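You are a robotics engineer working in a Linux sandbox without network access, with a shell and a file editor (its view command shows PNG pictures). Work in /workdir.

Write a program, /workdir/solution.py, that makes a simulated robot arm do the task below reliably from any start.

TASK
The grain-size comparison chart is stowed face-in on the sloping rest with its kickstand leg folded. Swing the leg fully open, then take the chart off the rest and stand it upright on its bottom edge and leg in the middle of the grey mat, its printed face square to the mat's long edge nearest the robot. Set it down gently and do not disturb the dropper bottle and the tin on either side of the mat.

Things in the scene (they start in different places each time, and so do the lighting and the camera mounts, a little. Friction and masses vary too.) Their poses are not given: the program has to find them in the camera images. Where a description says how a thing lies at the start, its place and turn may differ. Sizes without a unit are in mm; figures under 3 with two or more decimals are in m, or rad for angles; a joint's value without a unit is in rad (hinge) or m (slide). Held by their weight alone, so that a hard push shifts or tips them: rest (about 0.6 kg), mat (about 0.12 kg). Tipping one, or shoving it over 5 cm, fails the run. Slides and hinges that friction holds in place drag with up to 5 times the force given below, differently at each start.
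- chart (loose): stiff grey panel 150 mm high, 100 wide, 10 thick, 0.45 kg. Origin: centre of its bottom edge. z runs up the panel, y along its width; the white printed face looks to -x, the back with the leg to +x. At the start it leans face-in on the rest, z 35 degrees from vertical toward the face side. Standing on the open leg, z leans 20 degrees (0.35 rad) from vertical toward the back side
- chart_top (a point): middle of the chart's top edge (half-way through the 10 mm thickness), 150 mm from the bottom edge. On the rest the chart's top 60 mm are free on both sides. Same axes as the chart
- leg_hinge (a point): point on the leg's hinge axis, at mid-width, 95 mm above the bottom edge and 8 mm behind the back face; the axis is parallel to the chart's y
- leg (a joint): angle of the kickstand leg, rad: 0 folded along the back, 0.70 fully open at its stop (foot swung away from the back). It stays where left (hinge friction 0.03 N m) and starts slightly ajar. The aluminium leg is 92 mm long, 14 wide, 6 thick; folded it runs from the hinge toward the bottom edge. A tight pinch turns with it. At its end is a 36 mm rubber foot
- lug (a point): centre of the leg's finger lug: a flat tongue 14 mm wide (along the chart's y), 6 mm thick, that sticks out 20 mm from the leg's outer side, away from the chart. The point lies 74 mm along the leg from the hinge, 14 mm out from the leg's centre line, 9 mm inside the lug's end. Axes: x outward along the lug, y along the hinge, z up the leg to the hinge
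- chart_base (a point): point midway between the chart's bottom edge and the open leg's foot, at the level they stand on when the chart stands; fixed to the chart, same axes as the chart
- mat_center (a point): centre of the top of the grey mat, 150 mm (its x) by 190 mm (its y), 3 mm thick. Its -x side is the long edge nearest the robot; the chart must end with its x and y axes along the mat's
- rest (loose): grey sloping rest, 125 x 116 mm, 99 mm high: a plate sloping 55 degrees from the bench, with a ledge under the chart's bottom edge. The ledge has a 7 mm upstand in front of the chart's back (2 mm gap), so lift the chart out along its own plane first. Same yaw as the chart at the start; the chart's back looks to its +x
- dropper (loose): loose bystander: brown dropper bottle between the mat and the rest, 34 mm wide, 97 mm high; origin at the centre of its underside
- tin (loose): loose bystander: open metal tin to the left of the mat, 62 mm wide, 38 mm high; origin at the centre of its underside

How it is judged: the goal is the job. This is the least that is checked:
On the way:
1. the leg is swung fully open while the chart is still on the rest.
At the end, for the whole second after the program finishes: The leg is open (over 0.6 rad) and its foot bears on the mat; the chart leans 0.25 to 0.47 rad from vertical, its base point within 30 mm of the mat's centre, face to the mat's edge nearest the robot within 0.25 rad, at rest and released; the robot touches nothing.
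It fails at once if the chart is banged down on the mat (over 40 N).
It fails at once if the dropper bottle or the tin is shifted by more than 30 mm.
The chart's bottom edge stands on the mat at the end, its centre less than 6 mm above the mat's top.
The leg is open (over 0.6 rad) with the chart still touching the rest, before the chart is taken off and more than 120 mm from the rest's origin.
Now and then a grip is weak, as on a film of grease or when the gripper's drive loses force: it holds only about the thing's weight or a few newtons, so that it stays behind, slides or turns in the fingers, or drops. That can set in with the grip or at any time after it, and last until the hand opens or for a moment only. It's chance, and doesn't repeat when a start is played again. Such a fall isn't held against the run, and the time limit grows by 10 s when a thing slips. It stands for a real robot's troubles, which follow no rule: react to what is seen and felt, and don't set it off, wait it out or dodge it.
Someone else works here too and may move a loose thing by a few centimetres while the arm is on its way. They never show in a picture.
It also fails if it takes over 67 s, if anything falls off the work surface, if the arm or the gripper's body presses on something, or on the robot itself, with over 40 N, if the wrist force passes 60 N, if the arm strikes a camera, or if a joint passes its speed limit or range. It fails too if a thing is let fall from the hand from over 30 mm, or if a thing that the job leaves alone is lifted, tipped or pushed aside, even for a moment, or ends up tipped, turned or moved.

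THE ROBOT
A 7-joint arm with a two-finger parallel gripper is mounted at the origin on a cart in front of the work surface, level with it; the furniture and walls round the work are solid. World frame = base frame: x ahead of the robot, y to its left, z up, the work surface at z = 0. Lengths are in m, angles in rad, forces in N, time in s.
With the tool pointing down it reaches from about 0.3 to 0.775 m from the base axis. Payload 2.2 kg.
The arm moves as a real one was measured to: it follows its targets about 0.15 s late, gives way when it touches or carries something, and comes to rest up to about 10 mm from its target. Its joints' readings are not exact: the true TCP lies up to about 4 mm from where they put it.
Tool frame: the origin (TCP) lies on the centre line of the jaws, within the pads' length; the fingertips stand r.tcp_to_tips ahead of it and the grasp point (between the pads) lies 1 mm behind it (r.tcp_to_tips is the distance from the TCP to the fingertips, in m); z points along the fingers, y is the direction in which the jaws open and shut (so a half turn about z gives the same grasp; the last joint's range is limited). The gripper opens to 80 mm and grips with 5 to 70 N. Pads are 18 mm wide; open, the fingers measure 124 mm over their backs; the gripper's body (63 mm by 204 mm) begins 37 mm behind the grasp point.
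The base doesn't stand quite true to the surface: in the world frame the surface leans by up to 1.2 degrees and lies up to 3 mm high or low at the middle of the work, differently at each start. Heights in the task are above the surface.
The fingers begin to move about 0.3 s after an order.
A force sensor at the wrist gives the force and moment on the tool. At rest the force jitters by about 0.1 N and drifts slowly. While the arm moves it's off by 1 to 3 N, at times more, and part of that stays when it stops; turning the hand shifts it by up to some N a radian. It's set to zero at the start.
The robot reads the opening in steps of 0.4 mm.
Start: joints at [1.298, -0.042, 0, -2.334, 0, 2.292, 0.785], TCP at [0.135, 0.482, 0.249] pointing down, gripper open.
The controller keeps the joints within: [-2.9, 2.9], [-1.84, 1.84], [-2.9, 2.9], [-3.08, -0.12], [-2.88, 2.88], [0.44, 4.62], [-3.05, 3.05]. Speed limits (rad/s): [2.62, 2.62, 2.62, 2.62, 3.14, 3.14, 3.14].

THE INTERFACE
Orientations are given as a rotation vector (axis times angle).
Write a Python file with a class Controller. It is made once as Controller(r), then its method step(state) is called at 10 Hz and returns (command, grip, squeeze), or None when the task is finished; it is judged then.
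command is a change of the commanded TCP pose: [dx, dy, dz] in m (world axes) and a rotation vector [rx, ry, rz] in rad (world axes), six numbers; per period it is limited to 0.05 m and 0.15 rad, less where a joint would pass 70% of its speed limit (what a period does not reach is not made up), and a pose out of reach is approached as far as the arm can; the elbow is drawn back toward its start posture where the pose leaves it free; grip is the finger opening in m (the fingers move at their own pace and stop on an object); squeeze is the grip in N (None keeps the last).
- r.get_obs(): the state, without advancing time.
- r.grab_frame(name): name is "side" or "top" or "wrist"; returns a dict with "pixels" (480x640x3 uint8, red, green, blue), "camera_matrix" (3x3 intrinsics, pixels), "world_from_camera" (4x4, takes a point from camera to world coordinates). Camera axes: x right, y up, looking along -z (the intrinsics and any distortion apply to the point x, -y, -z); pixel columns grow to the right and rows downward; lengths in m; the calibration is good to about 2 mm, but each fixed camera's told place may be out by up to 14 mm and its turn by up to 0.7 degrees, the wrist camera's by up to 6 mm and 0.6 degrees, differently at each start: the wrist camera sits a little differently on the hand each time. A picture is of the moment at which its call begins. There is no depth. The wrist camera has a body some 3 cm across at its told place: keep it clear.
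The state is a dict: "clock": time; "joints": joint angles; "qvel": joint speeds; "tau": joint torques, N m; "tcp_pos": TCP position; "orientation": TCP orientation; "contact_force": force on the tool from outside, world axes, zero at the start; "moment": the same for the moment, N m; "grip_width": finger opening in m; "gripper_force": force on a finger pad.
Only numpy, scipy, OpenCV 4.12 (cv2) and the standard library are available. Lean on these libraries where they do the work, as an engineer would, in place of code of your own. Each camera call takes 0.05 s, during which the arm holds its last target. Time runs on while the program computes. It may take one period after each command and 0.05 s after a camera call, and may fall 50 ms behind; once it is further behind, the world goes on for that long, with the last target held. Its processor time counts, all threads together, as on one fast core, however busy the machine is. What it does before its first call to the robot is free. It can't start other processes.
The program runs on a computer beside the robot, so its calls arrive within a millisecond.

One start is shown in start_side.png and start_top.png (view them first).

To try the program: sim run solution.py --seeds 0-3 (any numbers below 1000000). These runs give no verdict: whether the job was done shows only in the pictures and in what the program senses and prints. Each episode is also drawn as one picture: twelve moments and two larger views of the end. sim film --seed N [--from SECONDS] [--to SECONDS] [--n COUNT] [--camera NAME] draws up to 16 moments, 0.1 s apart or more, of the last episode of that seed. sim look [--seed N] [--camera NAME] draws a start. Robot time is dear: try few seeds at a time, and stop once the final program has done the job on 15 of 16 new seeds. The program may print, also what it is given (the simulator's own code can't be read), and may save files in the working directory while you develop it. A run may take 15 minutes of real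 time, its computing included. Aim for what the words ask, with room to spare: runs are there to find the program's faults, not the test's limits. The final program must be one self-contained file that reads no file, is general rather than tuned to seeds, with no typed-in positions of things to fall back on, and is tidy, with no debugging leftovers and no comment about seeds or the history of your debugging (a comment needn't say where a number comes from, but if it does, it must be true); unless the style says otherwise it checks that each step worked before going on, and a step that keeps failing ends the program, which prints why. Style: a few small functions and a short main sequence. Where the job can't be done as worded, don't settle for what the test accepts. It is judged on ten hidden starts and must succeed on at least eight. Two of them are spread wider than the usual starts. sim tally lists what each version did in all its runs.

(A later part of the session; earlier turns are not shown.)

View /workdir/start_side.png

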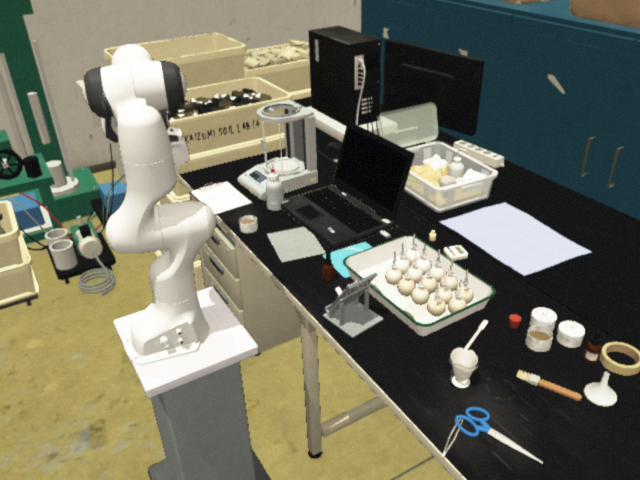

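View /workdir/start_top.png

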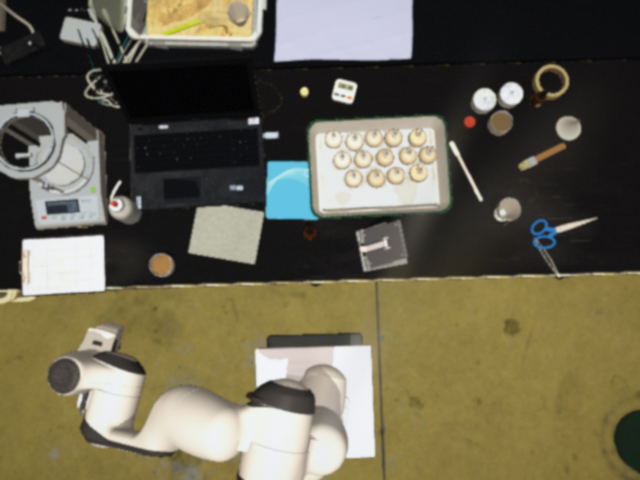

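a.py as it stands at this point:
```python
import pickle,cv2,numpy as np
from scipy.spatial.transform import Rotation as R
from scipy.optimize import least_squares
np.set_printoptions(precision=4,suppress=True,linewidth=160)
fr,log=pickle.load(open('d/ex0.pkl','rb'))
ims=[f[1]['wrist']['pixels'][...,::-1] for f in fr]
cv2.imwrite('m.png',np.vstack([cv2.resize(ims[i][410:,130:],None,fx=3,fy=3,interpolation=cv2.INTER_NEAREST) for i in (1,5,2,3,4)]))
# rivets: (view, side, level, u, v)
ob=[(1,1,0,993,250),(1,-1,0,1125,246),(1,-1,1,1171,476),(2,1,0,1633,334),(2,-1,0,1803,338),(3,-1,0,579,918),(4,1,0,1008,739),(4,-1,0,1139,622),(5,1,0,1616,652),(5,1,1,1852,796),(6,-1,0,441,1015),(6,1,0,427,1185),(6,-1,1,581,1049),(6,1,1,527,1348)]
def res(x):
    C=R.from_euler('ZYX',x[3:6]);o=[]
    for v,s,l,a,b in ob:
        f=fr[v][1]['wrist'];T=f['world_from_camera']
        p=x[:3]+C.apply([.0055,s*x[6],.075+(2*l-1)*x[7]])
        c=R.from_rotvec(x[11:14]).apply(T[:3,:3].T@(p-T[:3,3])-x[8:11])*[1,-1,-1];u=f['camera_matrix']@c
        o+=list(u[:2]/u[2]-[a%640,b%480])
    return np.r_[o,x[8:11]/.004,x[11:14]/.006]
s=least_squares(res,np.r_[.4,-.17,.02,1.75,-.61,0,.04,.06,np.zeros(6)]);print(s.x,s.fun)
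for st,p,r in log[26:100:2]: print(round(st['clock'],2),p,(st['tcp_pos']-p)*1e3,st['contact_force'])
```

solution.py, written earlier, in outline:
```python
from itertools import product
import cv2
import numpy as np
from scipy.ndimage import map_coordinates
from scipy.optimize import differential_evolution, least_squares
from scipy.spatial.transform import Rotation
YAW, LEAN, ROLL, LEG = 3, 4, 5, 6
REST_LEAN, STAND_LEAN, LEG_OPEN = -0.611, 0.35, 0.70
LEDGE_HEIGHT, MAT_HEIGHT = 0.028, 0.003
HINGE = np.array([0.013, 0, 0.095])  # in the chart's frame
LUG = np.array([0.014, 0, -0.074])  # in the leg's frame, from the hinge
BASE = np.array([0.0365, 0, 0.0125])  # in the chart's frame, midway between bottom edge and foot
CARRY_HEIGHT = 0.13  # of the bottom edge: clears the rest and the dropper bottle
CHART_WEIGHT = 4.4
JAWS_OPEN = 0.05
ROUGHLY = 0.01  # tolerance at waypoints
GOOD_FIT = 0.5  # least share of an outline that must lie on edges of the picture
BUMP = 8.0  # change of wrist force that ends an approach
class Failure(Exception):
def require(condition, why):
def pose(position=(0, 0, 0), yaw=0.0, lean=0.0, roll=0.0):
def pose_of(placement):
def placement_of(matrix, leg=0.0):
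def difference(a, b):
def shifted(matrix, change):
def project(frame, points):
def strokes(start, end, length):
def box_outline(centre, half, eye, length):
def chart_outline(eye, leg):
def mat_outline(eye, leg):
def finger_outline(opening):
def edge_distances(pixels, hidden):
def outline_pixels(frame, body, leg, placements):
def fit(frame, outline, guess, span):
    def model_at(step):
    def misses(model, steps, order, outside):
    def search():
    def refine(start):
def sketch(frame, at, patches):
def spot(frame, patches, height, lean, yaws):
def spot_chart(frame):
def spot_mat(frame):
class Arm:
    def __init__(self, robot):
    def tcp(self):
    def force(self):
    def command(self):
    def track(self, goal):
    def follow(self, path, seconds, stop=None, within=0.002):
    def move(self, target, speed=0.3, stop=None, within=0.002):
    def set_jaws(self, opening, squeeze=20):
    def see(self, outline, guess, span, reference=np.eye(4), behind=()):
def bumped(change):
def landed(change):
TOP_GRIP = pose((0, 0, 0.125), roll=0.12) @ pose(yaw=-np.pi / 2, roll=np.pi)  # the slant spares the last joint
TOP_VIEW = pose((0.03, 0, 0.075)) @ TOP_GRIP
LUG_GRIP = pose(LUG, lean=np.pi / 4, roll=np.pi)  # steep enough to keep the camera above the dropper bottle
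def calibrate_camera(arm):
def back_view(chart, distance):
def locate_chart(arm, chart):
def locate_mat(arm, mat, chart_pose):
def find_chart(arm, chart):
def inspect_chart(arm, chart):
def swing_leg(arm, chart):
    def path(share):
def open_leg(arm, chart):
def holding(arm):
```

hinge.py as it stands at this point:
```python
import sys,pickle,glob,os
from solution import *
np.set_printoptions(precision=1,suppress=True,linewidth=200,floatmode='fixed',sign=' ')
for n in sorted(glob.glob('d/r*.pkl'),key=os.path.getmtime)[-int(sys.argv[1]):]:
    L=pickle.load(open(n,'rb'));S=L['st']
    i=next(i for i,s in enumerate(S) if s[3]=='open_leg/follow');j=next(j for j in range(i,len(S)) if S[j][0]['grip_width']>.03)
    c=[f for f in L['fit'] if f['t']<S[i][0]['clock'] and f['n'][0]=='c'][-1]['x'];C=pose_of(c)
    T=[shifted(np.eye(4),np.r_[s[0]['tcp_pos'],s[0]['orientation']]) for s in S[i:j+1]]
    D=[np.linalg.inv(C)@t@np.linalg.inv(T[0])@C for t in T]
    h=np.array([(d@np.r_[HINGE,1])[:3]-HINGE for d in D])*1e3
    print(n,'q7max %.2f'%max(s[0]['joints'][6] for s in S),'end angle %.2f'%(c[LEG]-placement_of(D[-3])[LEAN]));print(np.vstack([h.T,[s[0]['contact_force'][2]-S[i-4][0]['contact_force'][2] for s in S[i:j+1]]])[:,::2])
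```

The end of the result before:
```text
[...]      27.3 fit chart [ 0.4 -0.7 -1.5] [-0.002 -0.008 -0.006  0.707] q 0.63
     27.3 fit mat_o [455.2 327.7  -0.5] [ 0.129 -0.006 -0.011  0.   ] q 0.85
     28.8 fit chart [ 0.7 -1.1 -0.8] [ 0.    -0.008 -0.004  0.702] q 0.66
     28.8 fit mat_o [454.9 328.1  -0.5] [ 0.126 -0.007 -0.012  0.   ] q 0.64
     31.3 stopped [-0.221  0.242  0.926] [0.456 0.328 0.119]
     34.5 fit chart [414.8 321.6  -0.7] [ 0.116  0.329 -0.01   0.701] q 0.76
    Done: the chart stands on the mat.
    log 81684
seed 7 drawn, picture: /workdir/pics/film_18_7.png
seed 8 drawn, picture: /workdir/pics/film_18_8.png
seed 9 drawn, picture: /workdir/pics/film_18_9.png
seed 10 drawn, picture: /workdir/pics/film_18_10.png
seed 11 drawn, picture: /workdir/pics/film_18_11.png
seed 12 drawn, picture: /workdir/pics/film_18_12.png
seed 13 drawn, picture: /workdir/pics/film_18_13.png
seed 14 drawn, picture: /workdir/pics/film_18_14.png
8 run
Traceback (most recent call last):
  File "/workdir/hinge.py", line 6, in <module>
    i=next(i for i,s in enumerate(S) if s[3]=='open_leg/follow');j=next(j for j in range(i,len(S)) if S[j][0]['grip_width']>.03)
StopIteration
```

```bash
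cd /workdir; sed -i "s#open_leg/follow#open_leg/swing_leg#" hinge.py; python3 hinge.py 8; cat > mats.py <<'E'
import sys,pickle,cv2,glob,os,numpy as np
ims=[]
for n in sorted(glob.glob('d/r*.pkl'),key=os.path.getmtime)[-int(sys.argv[1]):]:
  for f in pickle.load(open(n,'rb'))['fit']:
    if f['n'][0]!='m':continue
    im=f['f']['pixels'][...,::-1].copy();cv2.polylines(im,np.int32(np.clip(f['e'].reshape(-1,2,2)*16,-1e6,1e6)),False,(0,0,255),2,cv2.LINE_AA,4)
    cv2.polylines(im,f['f']['hidden'],True,(255,0,0))
    cv2.putText(im,'%s %.1f q%.2f'%(n,f['t'],f['q']),(5,25),0,.8,(0,255,0),2);ims.append(im)
ims+=[ims[0]*0]*(-len(ims)%4)
cv2.imwrite('m.png',cv2.resize(np.vstack([np.hstack(ims[i:i+4]) for i in range(0,len(ims),4)]),None,fx=.7,fy=.7,interpolation=cv2.INTER_AREA))
E
python3 mats.py 8
```

View /workdir/m.png

```text
d/r36821.pkl q7max 2.72 end angle 0.74
[[-0.0 -0.1 -0.7 -2.0 -3.8 -5.3 -3.6 -2.9 -2.3 -1.8 -1.2 -0.1  1.1  2.4  2.3  0.1  0.4  0.4  0.0 -0.0 -1.1]
 [ 0.0 -0.0 -0.0 -0.2 -0.4 -0.8 -1.6 -2.0 -1.7 -0.1  0.5  1.0  1.8  2.0  1.8  0.7 -0.4 -0.4 -0.5 -0.6 -2.6]
 [-0.0 -0.0 -0.2 -0.5 -1.1 -1.8 -1.9 -2.1 -1.9 -1.8 -1.9 -1.8 -1.1  1.1  1.5 -0.7 -1.5 -1.6 -1.7 -1.7  2.0]
 [ 1.0  1.6  2.9  3.9  5.6  3.3 -0.7 -2.0 -1.7 -4.2 -3.9 -4.1 -4.9 -5.1 -4.7 -3.1 -3.3 -3.4 -3.6 -3.5  0.2]]
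d/r39562.pkl q7max 2.84 end angle 0.74
[[-0.0 -0.2 -0.7 -1.4 -2.9 -4.6 -4.1 -3.1 -2.5 -1.9 -1.2 -0.0  1.9  3.0  1.9  0.6 -0.1 -0.2 -0.4 -0.8]
 [-0.0  0.1  0.2  0.0  0.2 -0.4 -1.7 -1.8 -1.7 -1.2  0.2  1.4  1.6  1.9  1.6  0.4 -0.3 -0.7 -1.7 -2.6]
 [-0.0 -0.1 -0.2 -0.4 -1.0 -1.9 -2.3 -2.4 -2.4 -2.4 -2.2 -1.2  0.4  1.7  0.4  0.2  0.2 -0.9  0.1  2.1]
 [ 1.6  2.6  3.9  4.8  1.4  1.5  1.5 -1.7 -3.7 -5.2 -4.4 -5.2 -5.0 -4.7 -3.2 -2.7 -2.3 -2.4  0.2 -0.1]]
d/r51192.pkl q7max 2.65 end angle 0.74
[[-0.0 -0.0 -0.4 -1.7 -3.9 -5.8 -4.2 -3.1 -2.3 -1.6 -1.0 -0.1  1.0  2.5  3.0  2.4  1.9  0.7  0.0  0.0 -1.6]
 [ 0.0  0.1  0.3  0.2  0.4 -0.5 -1.5 -1.9 -1.6 -0.1  0.7  1.0  1.4  1.6  1.6  0.8 -0.2 -0.6 -0.9 -0.9 -1.7]
 [-0.0 -0.1 -0.2 -0.5 -1.2 -1.9 -2.1 -2.5 -2.6 -2.5 -2.5 -2.1 -0.5  1.2  1.6  0.2 -0.3 -0.4 -0.3 -0.3  2.2]
 [ 0.7  2.6  3.2  6.5  7.0  3.0 -0.9 -2.5 -4.2 -4.5 -5.9 -7.0 -6.1 -5.7 -5.4 -2.7 -1.9 -1.9 -1.0 -1.3 -0.8]]
d/r51571.pkl q7max 2.93 end angle 0.74
[[-0.0 -0.2 -0.7 -1.5 -2.9 -4.1 -3.6 -2.4 -2.0 -1.3 -0.9 -0.2  0.4  0.9  1.0  0.4  0.2  0.5  0.9]
 [-0.0  0.1 -0.0 -0.2 -0.3 -0.9 -1.7 -1.9 -1.9 -1.4 -0.6  0.7  1.9  2.5  2.6  1.7  0.9 -0.8 -2.9]
 [ 0.0 -0.1 -0.2 -0.5 -1.2 -2.1 -2.4 -2.3 -2.3 -1.9 -1.8 -1.5 -1.0  0.1  0.8  0.3  0.2  1.5  3.2]
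 [ 2.2  2.9  3.9  2.7  2.8  2.6  0.5 -0.9 -1.7 -3.0 -2.6 -4.3 -3.8 -4.3 -5.5 -3.5 -3.4 -0.3 -0.1]]
d/r68256.pkl q7max 2.95 end angle 0.74
[[-0.0 -0.1 -0.5 -1.6 -3.7 -5.1 -3.4 -3.0 -2.1 -1.4 -1.1 -0.8 -0.2  0.6  1.8  2.7  1.5  0.6  0.3  0.2  0.3]
 [ 0.0  0.0  0.1 -0.1 -0.5 -0.5 -0.9 -1.4 -1.7 -1.3 -0.1  0.4  0.7  1.3  1.4  1.6  1.6  0.6  0.4  0.3 -2.6]
 [-0.0 -0.0 -0.2 -0.6 -1.3 -2.1 -2.0 -2.2 -2.1 -2.1 -1.9 -1.8 -1.6 -1.3 -0.4  0.5 -0.4  0.0  0.1 -0.1  2.6]
 [ 1.0  1.4  2.4  5.5  5.9  4.3 -0.2 -0.9 -1.4 -3.8 -3.7 -2.8 -4.9 -5.2 -5.0 -8.0 -4.5 -3.7 -3.3 -3.3 -0.2]]
d/r73092.pkl q7max 3.00 end angle 0.74
[[-0.0 -0.2 -0.7 -1.9 -3.8 -5.3 -3.9 -2.1 -1.7 -1.1 -0.8 -0.4  0.1  0.8  1.3  0.5  0.0 -0.2  0.4  1.4]
 [ 0.0  0.1  0.1 -0.1 -0.3 -0.9 -1.6 -1.6 -1.6 -1.1 -0.6 -0.2  0.7  1.3  1.5  2.2  1.6  0.9 -0.9 -3.5]
 [-0.0 -0.1 -0.2 -0.6 -1.4 -2.2 -2.3 -2.3 -2.6 -2.3 -2.3 -2.2 -1.7 -1.0 -0.1  1.0  0.7 -0.0  1.1  2.8]
 [ 1.8  2.5  3.5  5.4  3.3  2.3 -0.9 -2.7 -3.3 -4.1 -5.0 -4.6 -4.9 -5.9 -7.3 -7.8 -7.0 -6.2 -0.7 -0.7]]
d/r81390.pkl q7max 2.86 end angle 0.74
[[-0.0 -0.2 -0.6 -1.3 -2.7 -4.4 -4.4 -3.0 -2.5 -1.7 -0.8  0.6  2.8  2.3  2.1  1.0 -0.6 -0.8 -0.9 -1.7]
 [ 0.0  0.1  0.2  0.2  0.2 -0.5 -1.5 -1.6 -1.6 -1.3  0.6  2.3  2.3  1.8  0.2 -0.4 -0.9 -1.0 -0.9 -1.8]
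 [-0.0 -0.1 -0.2 -0.4 -0.9 -1.7 -2.1 -2.1 -2.2 -2.2 -1.8 -0.4  1.4  0.7 -0.7 -0.6 -0.6 -0.7 -0.6  2.0]
 [ 2.0  3.0  3.7  4.0  2.0  2.7  0.3 -1.6 -2.8 -3.2 -4.3 -5.8 -5.1 -3.0 -2.4 -3.2 -1.9 -1.8 -2.0 -0.1]]
d/r81684.pkl q7max 2.80 end angle 0.74
[[-0.0 -0.2 -0.8 -1.7 -3.5 -5.5 -3.9 -3.1 -2.4 -1.9 -1.2 -0.2  1.0  2.1  2.9  1.7  0.3 -0.3 -0.4 -0.4 -0.6]
 [-0.0  0.1 -0.0 -0.6 -0.9 -1.0 -1.6 -1.8 -1.6 -0.6  0.2  0.4  0.8  1.5  2.1  2.1  0.8  0.1 -0.3 -1.4 -2.5]
 [-0.0 -0.1 -0.2 -0.5 -1.2 -2.1 -2.2 -2.4 -2.2 -2.1 -2.1 -1.8 -1.2 -0.1  1.2  0.3  0.1  0.3 -0.7  0.2  2.2]
 [ 1.7  2.6  4.0  3.7  3.9  1.8 -0.6 -2.5 -3.0 -4.6 -4.0 -4.7 -4.9 -4.3 -5.3 -4.4 -3.2 -3.3 -3.5  0.0 -0.3]]
```

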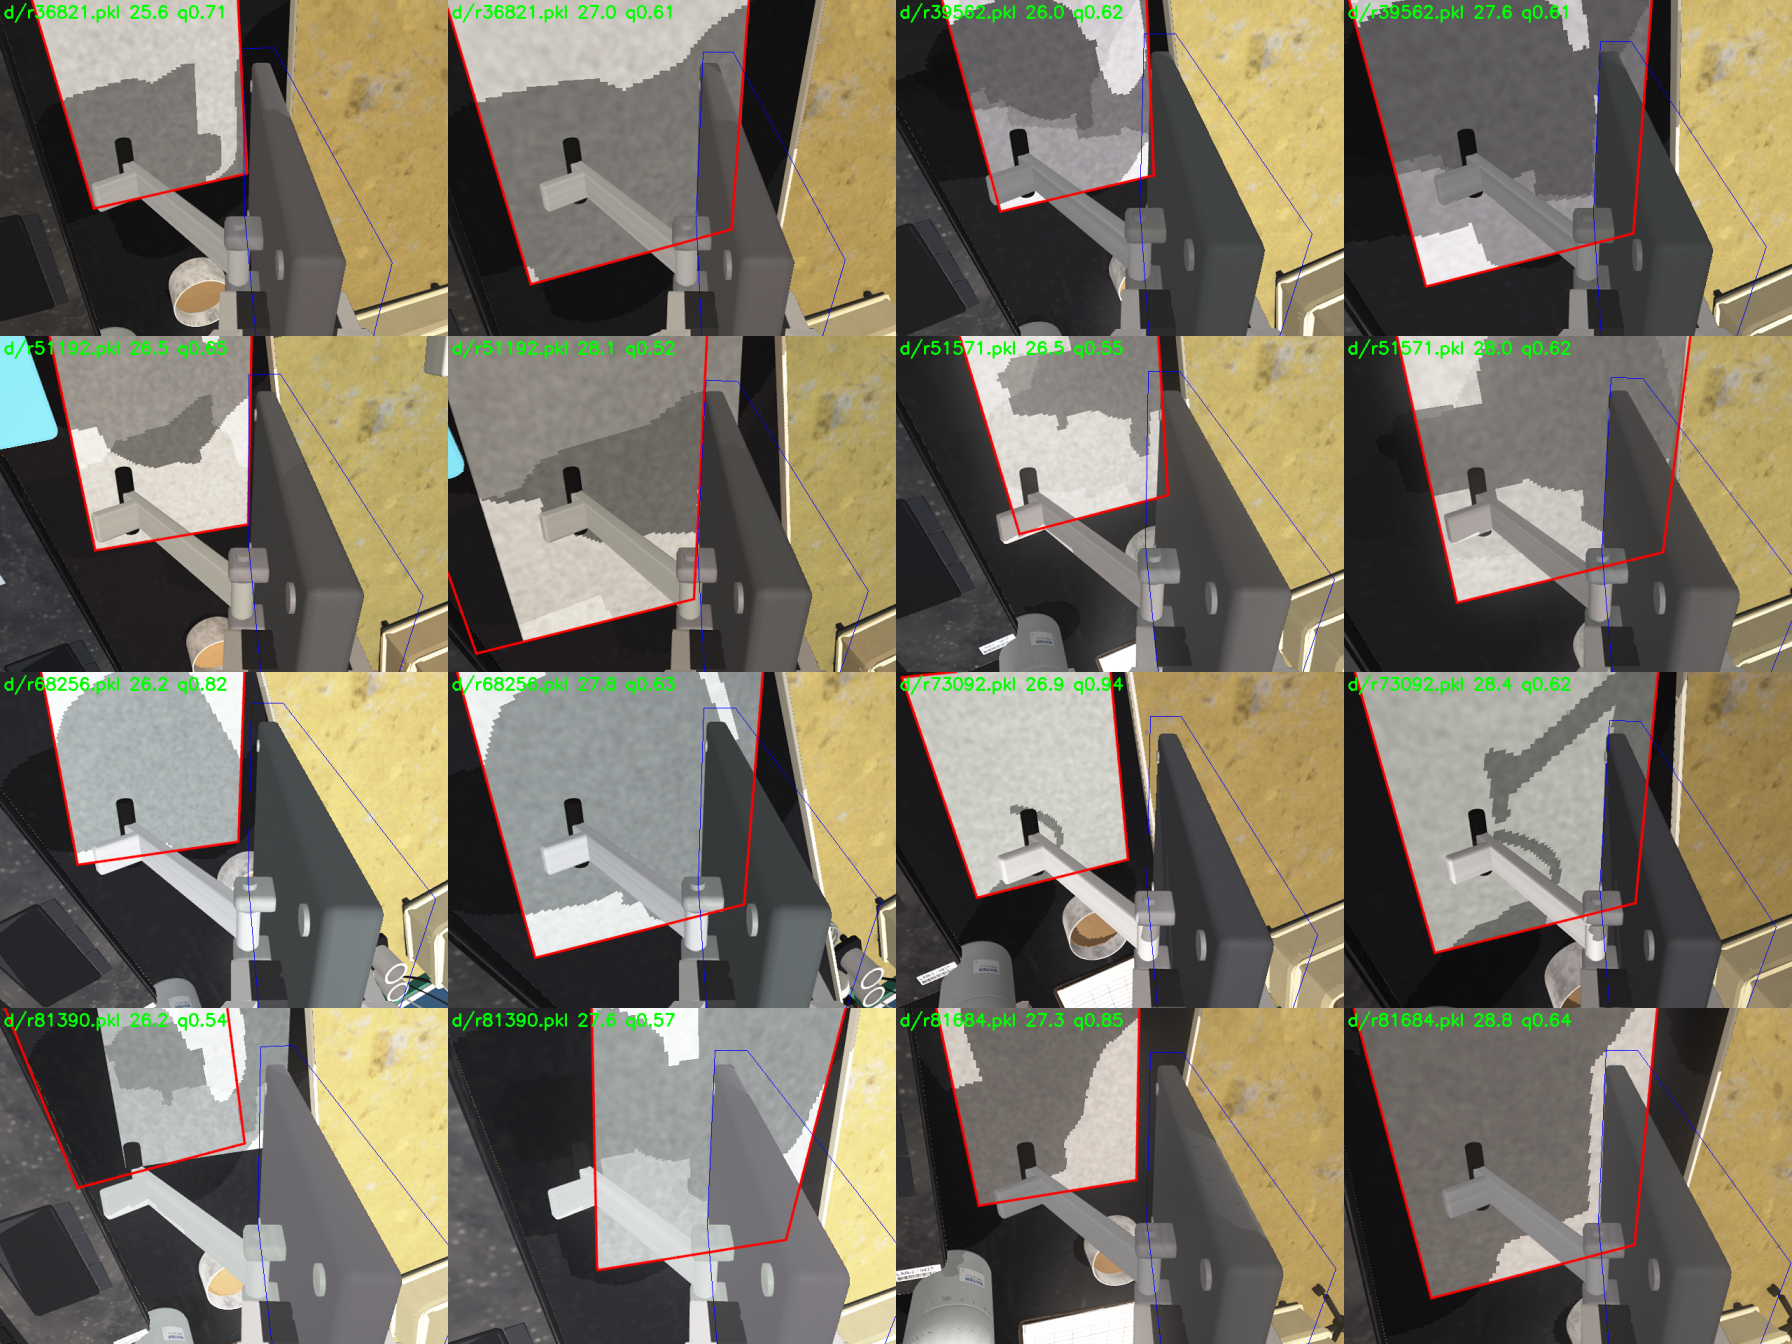

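```bash
cd /workdir; cat > a.py <<'E'
import pickle,glob,os
from solution import *
np.set_printoptions(precision=2,suppress=True,linewidth=200)
for n in sorted(glob.glob('d/r*.pkl')+glob.glob('old/r*.pkl'),key=os.path.getmtime):
  L=pickle.load(open(n,'rb'))
  s=max(L['st'],key=lambda s:s[0]['joints'][6]);print(n,round(s[0]['clock'],1),s[0]['joints'],[s for s in L['st'] if s[3]=='set_down/set_jaws'][0][0]['joints'])
  for f in L['fit']:
    if f['n'][0]!='m':continue
    g=cv2.medianBlur(f['f']['pixels'].min(2),5);m=np.zeros_like(g);cv2.fillPoly(m,[cv2.convexHull(np.int32(f['e']))],1);k=np.ones((11,11),np.uint8)
    i=cv2.erode(m,k)>0;o=cv2.dilate(m,k,iterations=3)>cv2.dilate(m,k);i[:,345:]=0;o[:,345:]=0
    print('      p10',np.percentile(g,10),'out',np.percentile(g[o],[50,80]),'in',np.percentile(g[i],[4,50]))
E
python3 a.py
cat solution.py > probe.py; cat >> probe.py <<'E'
np.set_printoptions(precision=3,suppress=True,linewidth=200)
def job(arm):
    yield from arm.move(pose((.42,-.2,.15),1.6)@TOP_GRIP)
    for yaw,h in ((-.3,.13),(-.5,.13),(-.5,.0),(-.7,0)):
        yield from arm.move(standing(np.array([.41,.35,0,yaw]),h)@TOP_GRIP)
        print(yaw,arm.state['joints'],difference(arm.goal,arm.tcp),arm.trim)
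E
sim run probe.py --seeds 0
```

```text
old/r45077.pkl 27.9 [ 0.    0.15  0.39 -2.06  0.1   1.88  2.45] [ 0.27  0.33  0.13 -2.15  0.13  2.16  2.38]
      p10 25.0 out [25. 26.] in [ 89. 100.]
      p10 23.0 out [24. 24.] in [86. 92.]
old/r29291.pkl 27.2 [ 0.19  0.31  0.26 -2.11  0.11  2.08  2.49] [ 0.32  0.34  0.13 -2.12  0.13  2.14  2.45]
      p10 29.0 out [29. 38.] in [125. 135.]
      p10 26.0 out [26. 41.] in [117. 125.]
old/r37850.pkl 27.6 [ 0.02  0.12  0.44 -2.11  0.23  2.    2.88] [ 0.3   0.33  0.2  -2.19  0.3   2.28  2.73]
      p10 35.0 out [35. 36.] in [114. 119.]
      p10 31.0 out [31. 32.] in [104. 110.]
old/r42285.pkl 42.4 [-0.02  0.01  0.39 -2.24  0.33  2.04  2.88] [ 0.18  0.27  0.16 -2.28  0.32  2.31  2.71]
      p10 35.0 out [36. 46.] in [117. 205.]
      p10 31.0 out [31. 32.] in [104. 188.]
old/r43927.pkl 37.3 [ 0.05  0.19  0.44 -2.02  0.19  1.95  2.8 ] [ 0.3   0.37  0.18 -2.11  0.21  2.22  2.67]
      p10 25.0 out [25. 36.] in [ 88. 184.]
      p10 23.0 out [24. 24.] in [ 84. 174.]
old/r69688.pkl 27.3 [-0.09 -0.06  0.29 -2.32  0.3   2.    2.72] [ 0.11  0.21  0.12 -2.37  0.3   2.3   2.62]
      p10 33.0 out [32. 37.] in [125. 207.]
      p10 22.0 out [23. 37.] in [ 21. 149.]
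      p10 22.0 out [23. 37.] in [ 21. 149.]
      p10 22.0 out [23. 35.] in [124. 156.]
old/r73031.pkl 27.4 [-0.03  0.04  0.36 -2.21  0.31  2.03  2.86] [ 0.18  0.28  0.18 -2.26  0.35  2.32  2.8 ]
      p10 25.0 out [25. 27.] in [131. 157.]
      p10 22.0 out [23. 24.] in [121. 131.]
d/r36821.pkl 26.2 [ 0.01  0.13  0.4  -2.1   0.19  1.96  2.72] [ 0.2   0.34  0.2  -2.16  0.18  2.21  2.59]
      p10 24.0 out [17. 25.] in [111. 190.]
      p10 16.0 out [16. 25.] in [109. 118.]
d/r39562.pkl 26.0 [ 0.01  0.08  0.42 -2.16  0.25  2.01  2.84] [ 0.23  0.29  0.22 -2.23  0.28  2.28  2.72]
      p10 32.0 out [31. 35.] in [ 93. 122.]
      p10 31.0 out [24. 32.] in [87. 93.]
d/r51192.pkl 33.9 [ 0.11  0.31  0.1  -2.02  0.24  2.06  2.65] [ 0.09  0.31  0.16 -2.22  0.27  2.25  2.62]
      p10 29.0 out [27. 30.] in [108. 143.]
      p10 26.0 out [26. 27.] in [ 23. 128.]
d/r51571.pkl 26.5 [ 0.04  0.16  0.46 -2.07  0.22  2.02  2.93] [ 0.29  0.29  0.22 -2.27  0.29  2.32  2.72]
      p10 34.0 out [ 52. 120.] in [122. 208.]
      p10 27.0 out [38. 46.] in [111. 121.]
d/r68256.pkl 27.1 [ 0.04  0.09  0.38 -2.19  0.31  2.08  2.95] [ 0.19  0.28  0.23 -2.28  0.35  2.36  2.86]
      p10 38.0 out [38. 42.] in [165. 174.]
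      p10 30.0 out [31. 33.] in [141. 149.]
d/r73092.pkl 27.4 [ 0.13  0.14  0.47 -2.1   0.27  2.04  3.  ] [ 0.35  0.43  0.25 -2.07  0.27  2.29  2.85]
      p10 24.0 out [24. 25.] in [135. 198.]
      p10 19.0 out [19. 20.] in [102. 169.]
d/r81390.pkl 26.6 [ 0.03  0.16  0.4  -2.06  0.22  2.    2.86] [ 0.22  0.25  0.18 -2.31  0.31  2.32  2.72]
      p10 42.0 out [ 83. 205.] in [ 29. 149.]
      p10 34.0 out [39. 49.] in [153. 164.]
d/r81684.pkl 27.8 [ 0.16  0.3   0.44 -1.88  0.12  1.9   2.8 ] [ 0.35  0.47  0.22 -1.97  0.19  2.17  2.68]
      p10 34.0 out [ 31. 117.] in [ 98. 105.]
      p10 23.0 out [17. 31.] in [ 95. 101.]
seed 0: ran (11.3 s)
  peaks (forces smoothed over 0.04 s; joint_speed as a share of its limit): {'wrist_N': 1.0, 'joint_speed': 0.66}
  printed:
    -0.3 [ 0.818  0.132 -0.221 -2.109  0.423  2.077  3.039] [ 0.     0.001 -0.001 -0.001 -0.008  0.003] [ 0.005  0.005 -0.     0.009 -0.005 -0.028]
    -0.5 [ 1.753  0.258 -1.194 -2.143  0.68   2.077  3.041] [-0.002 -0.001 -0.    -0.004  0.012 -0.01 ] [ 0.002  0.003  0.006  0.003 -0.018 -0.08 ]
    -0.5 [ 1.37   0.492 -0.768 -2.149  0.949  2.238  2.816] [-0.005 -0.004  0.002 -0.013  0.002 -0.005] [ 0.003  0.003  0.01   0.028 -0.032 -0.066]
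    -0.7 [ 1.347  0.42  -0.719 -2.219  0.945  2.341  2.986] [ 0.001  0.001 -0.002 -0.001 -0.003 -0.02 ] [-0.001  0.003  0.009  0.016 -0.034 -0.08 ]
seed 0 drawn, picture: /workdir/pics/film_19_0.png
1 run
```

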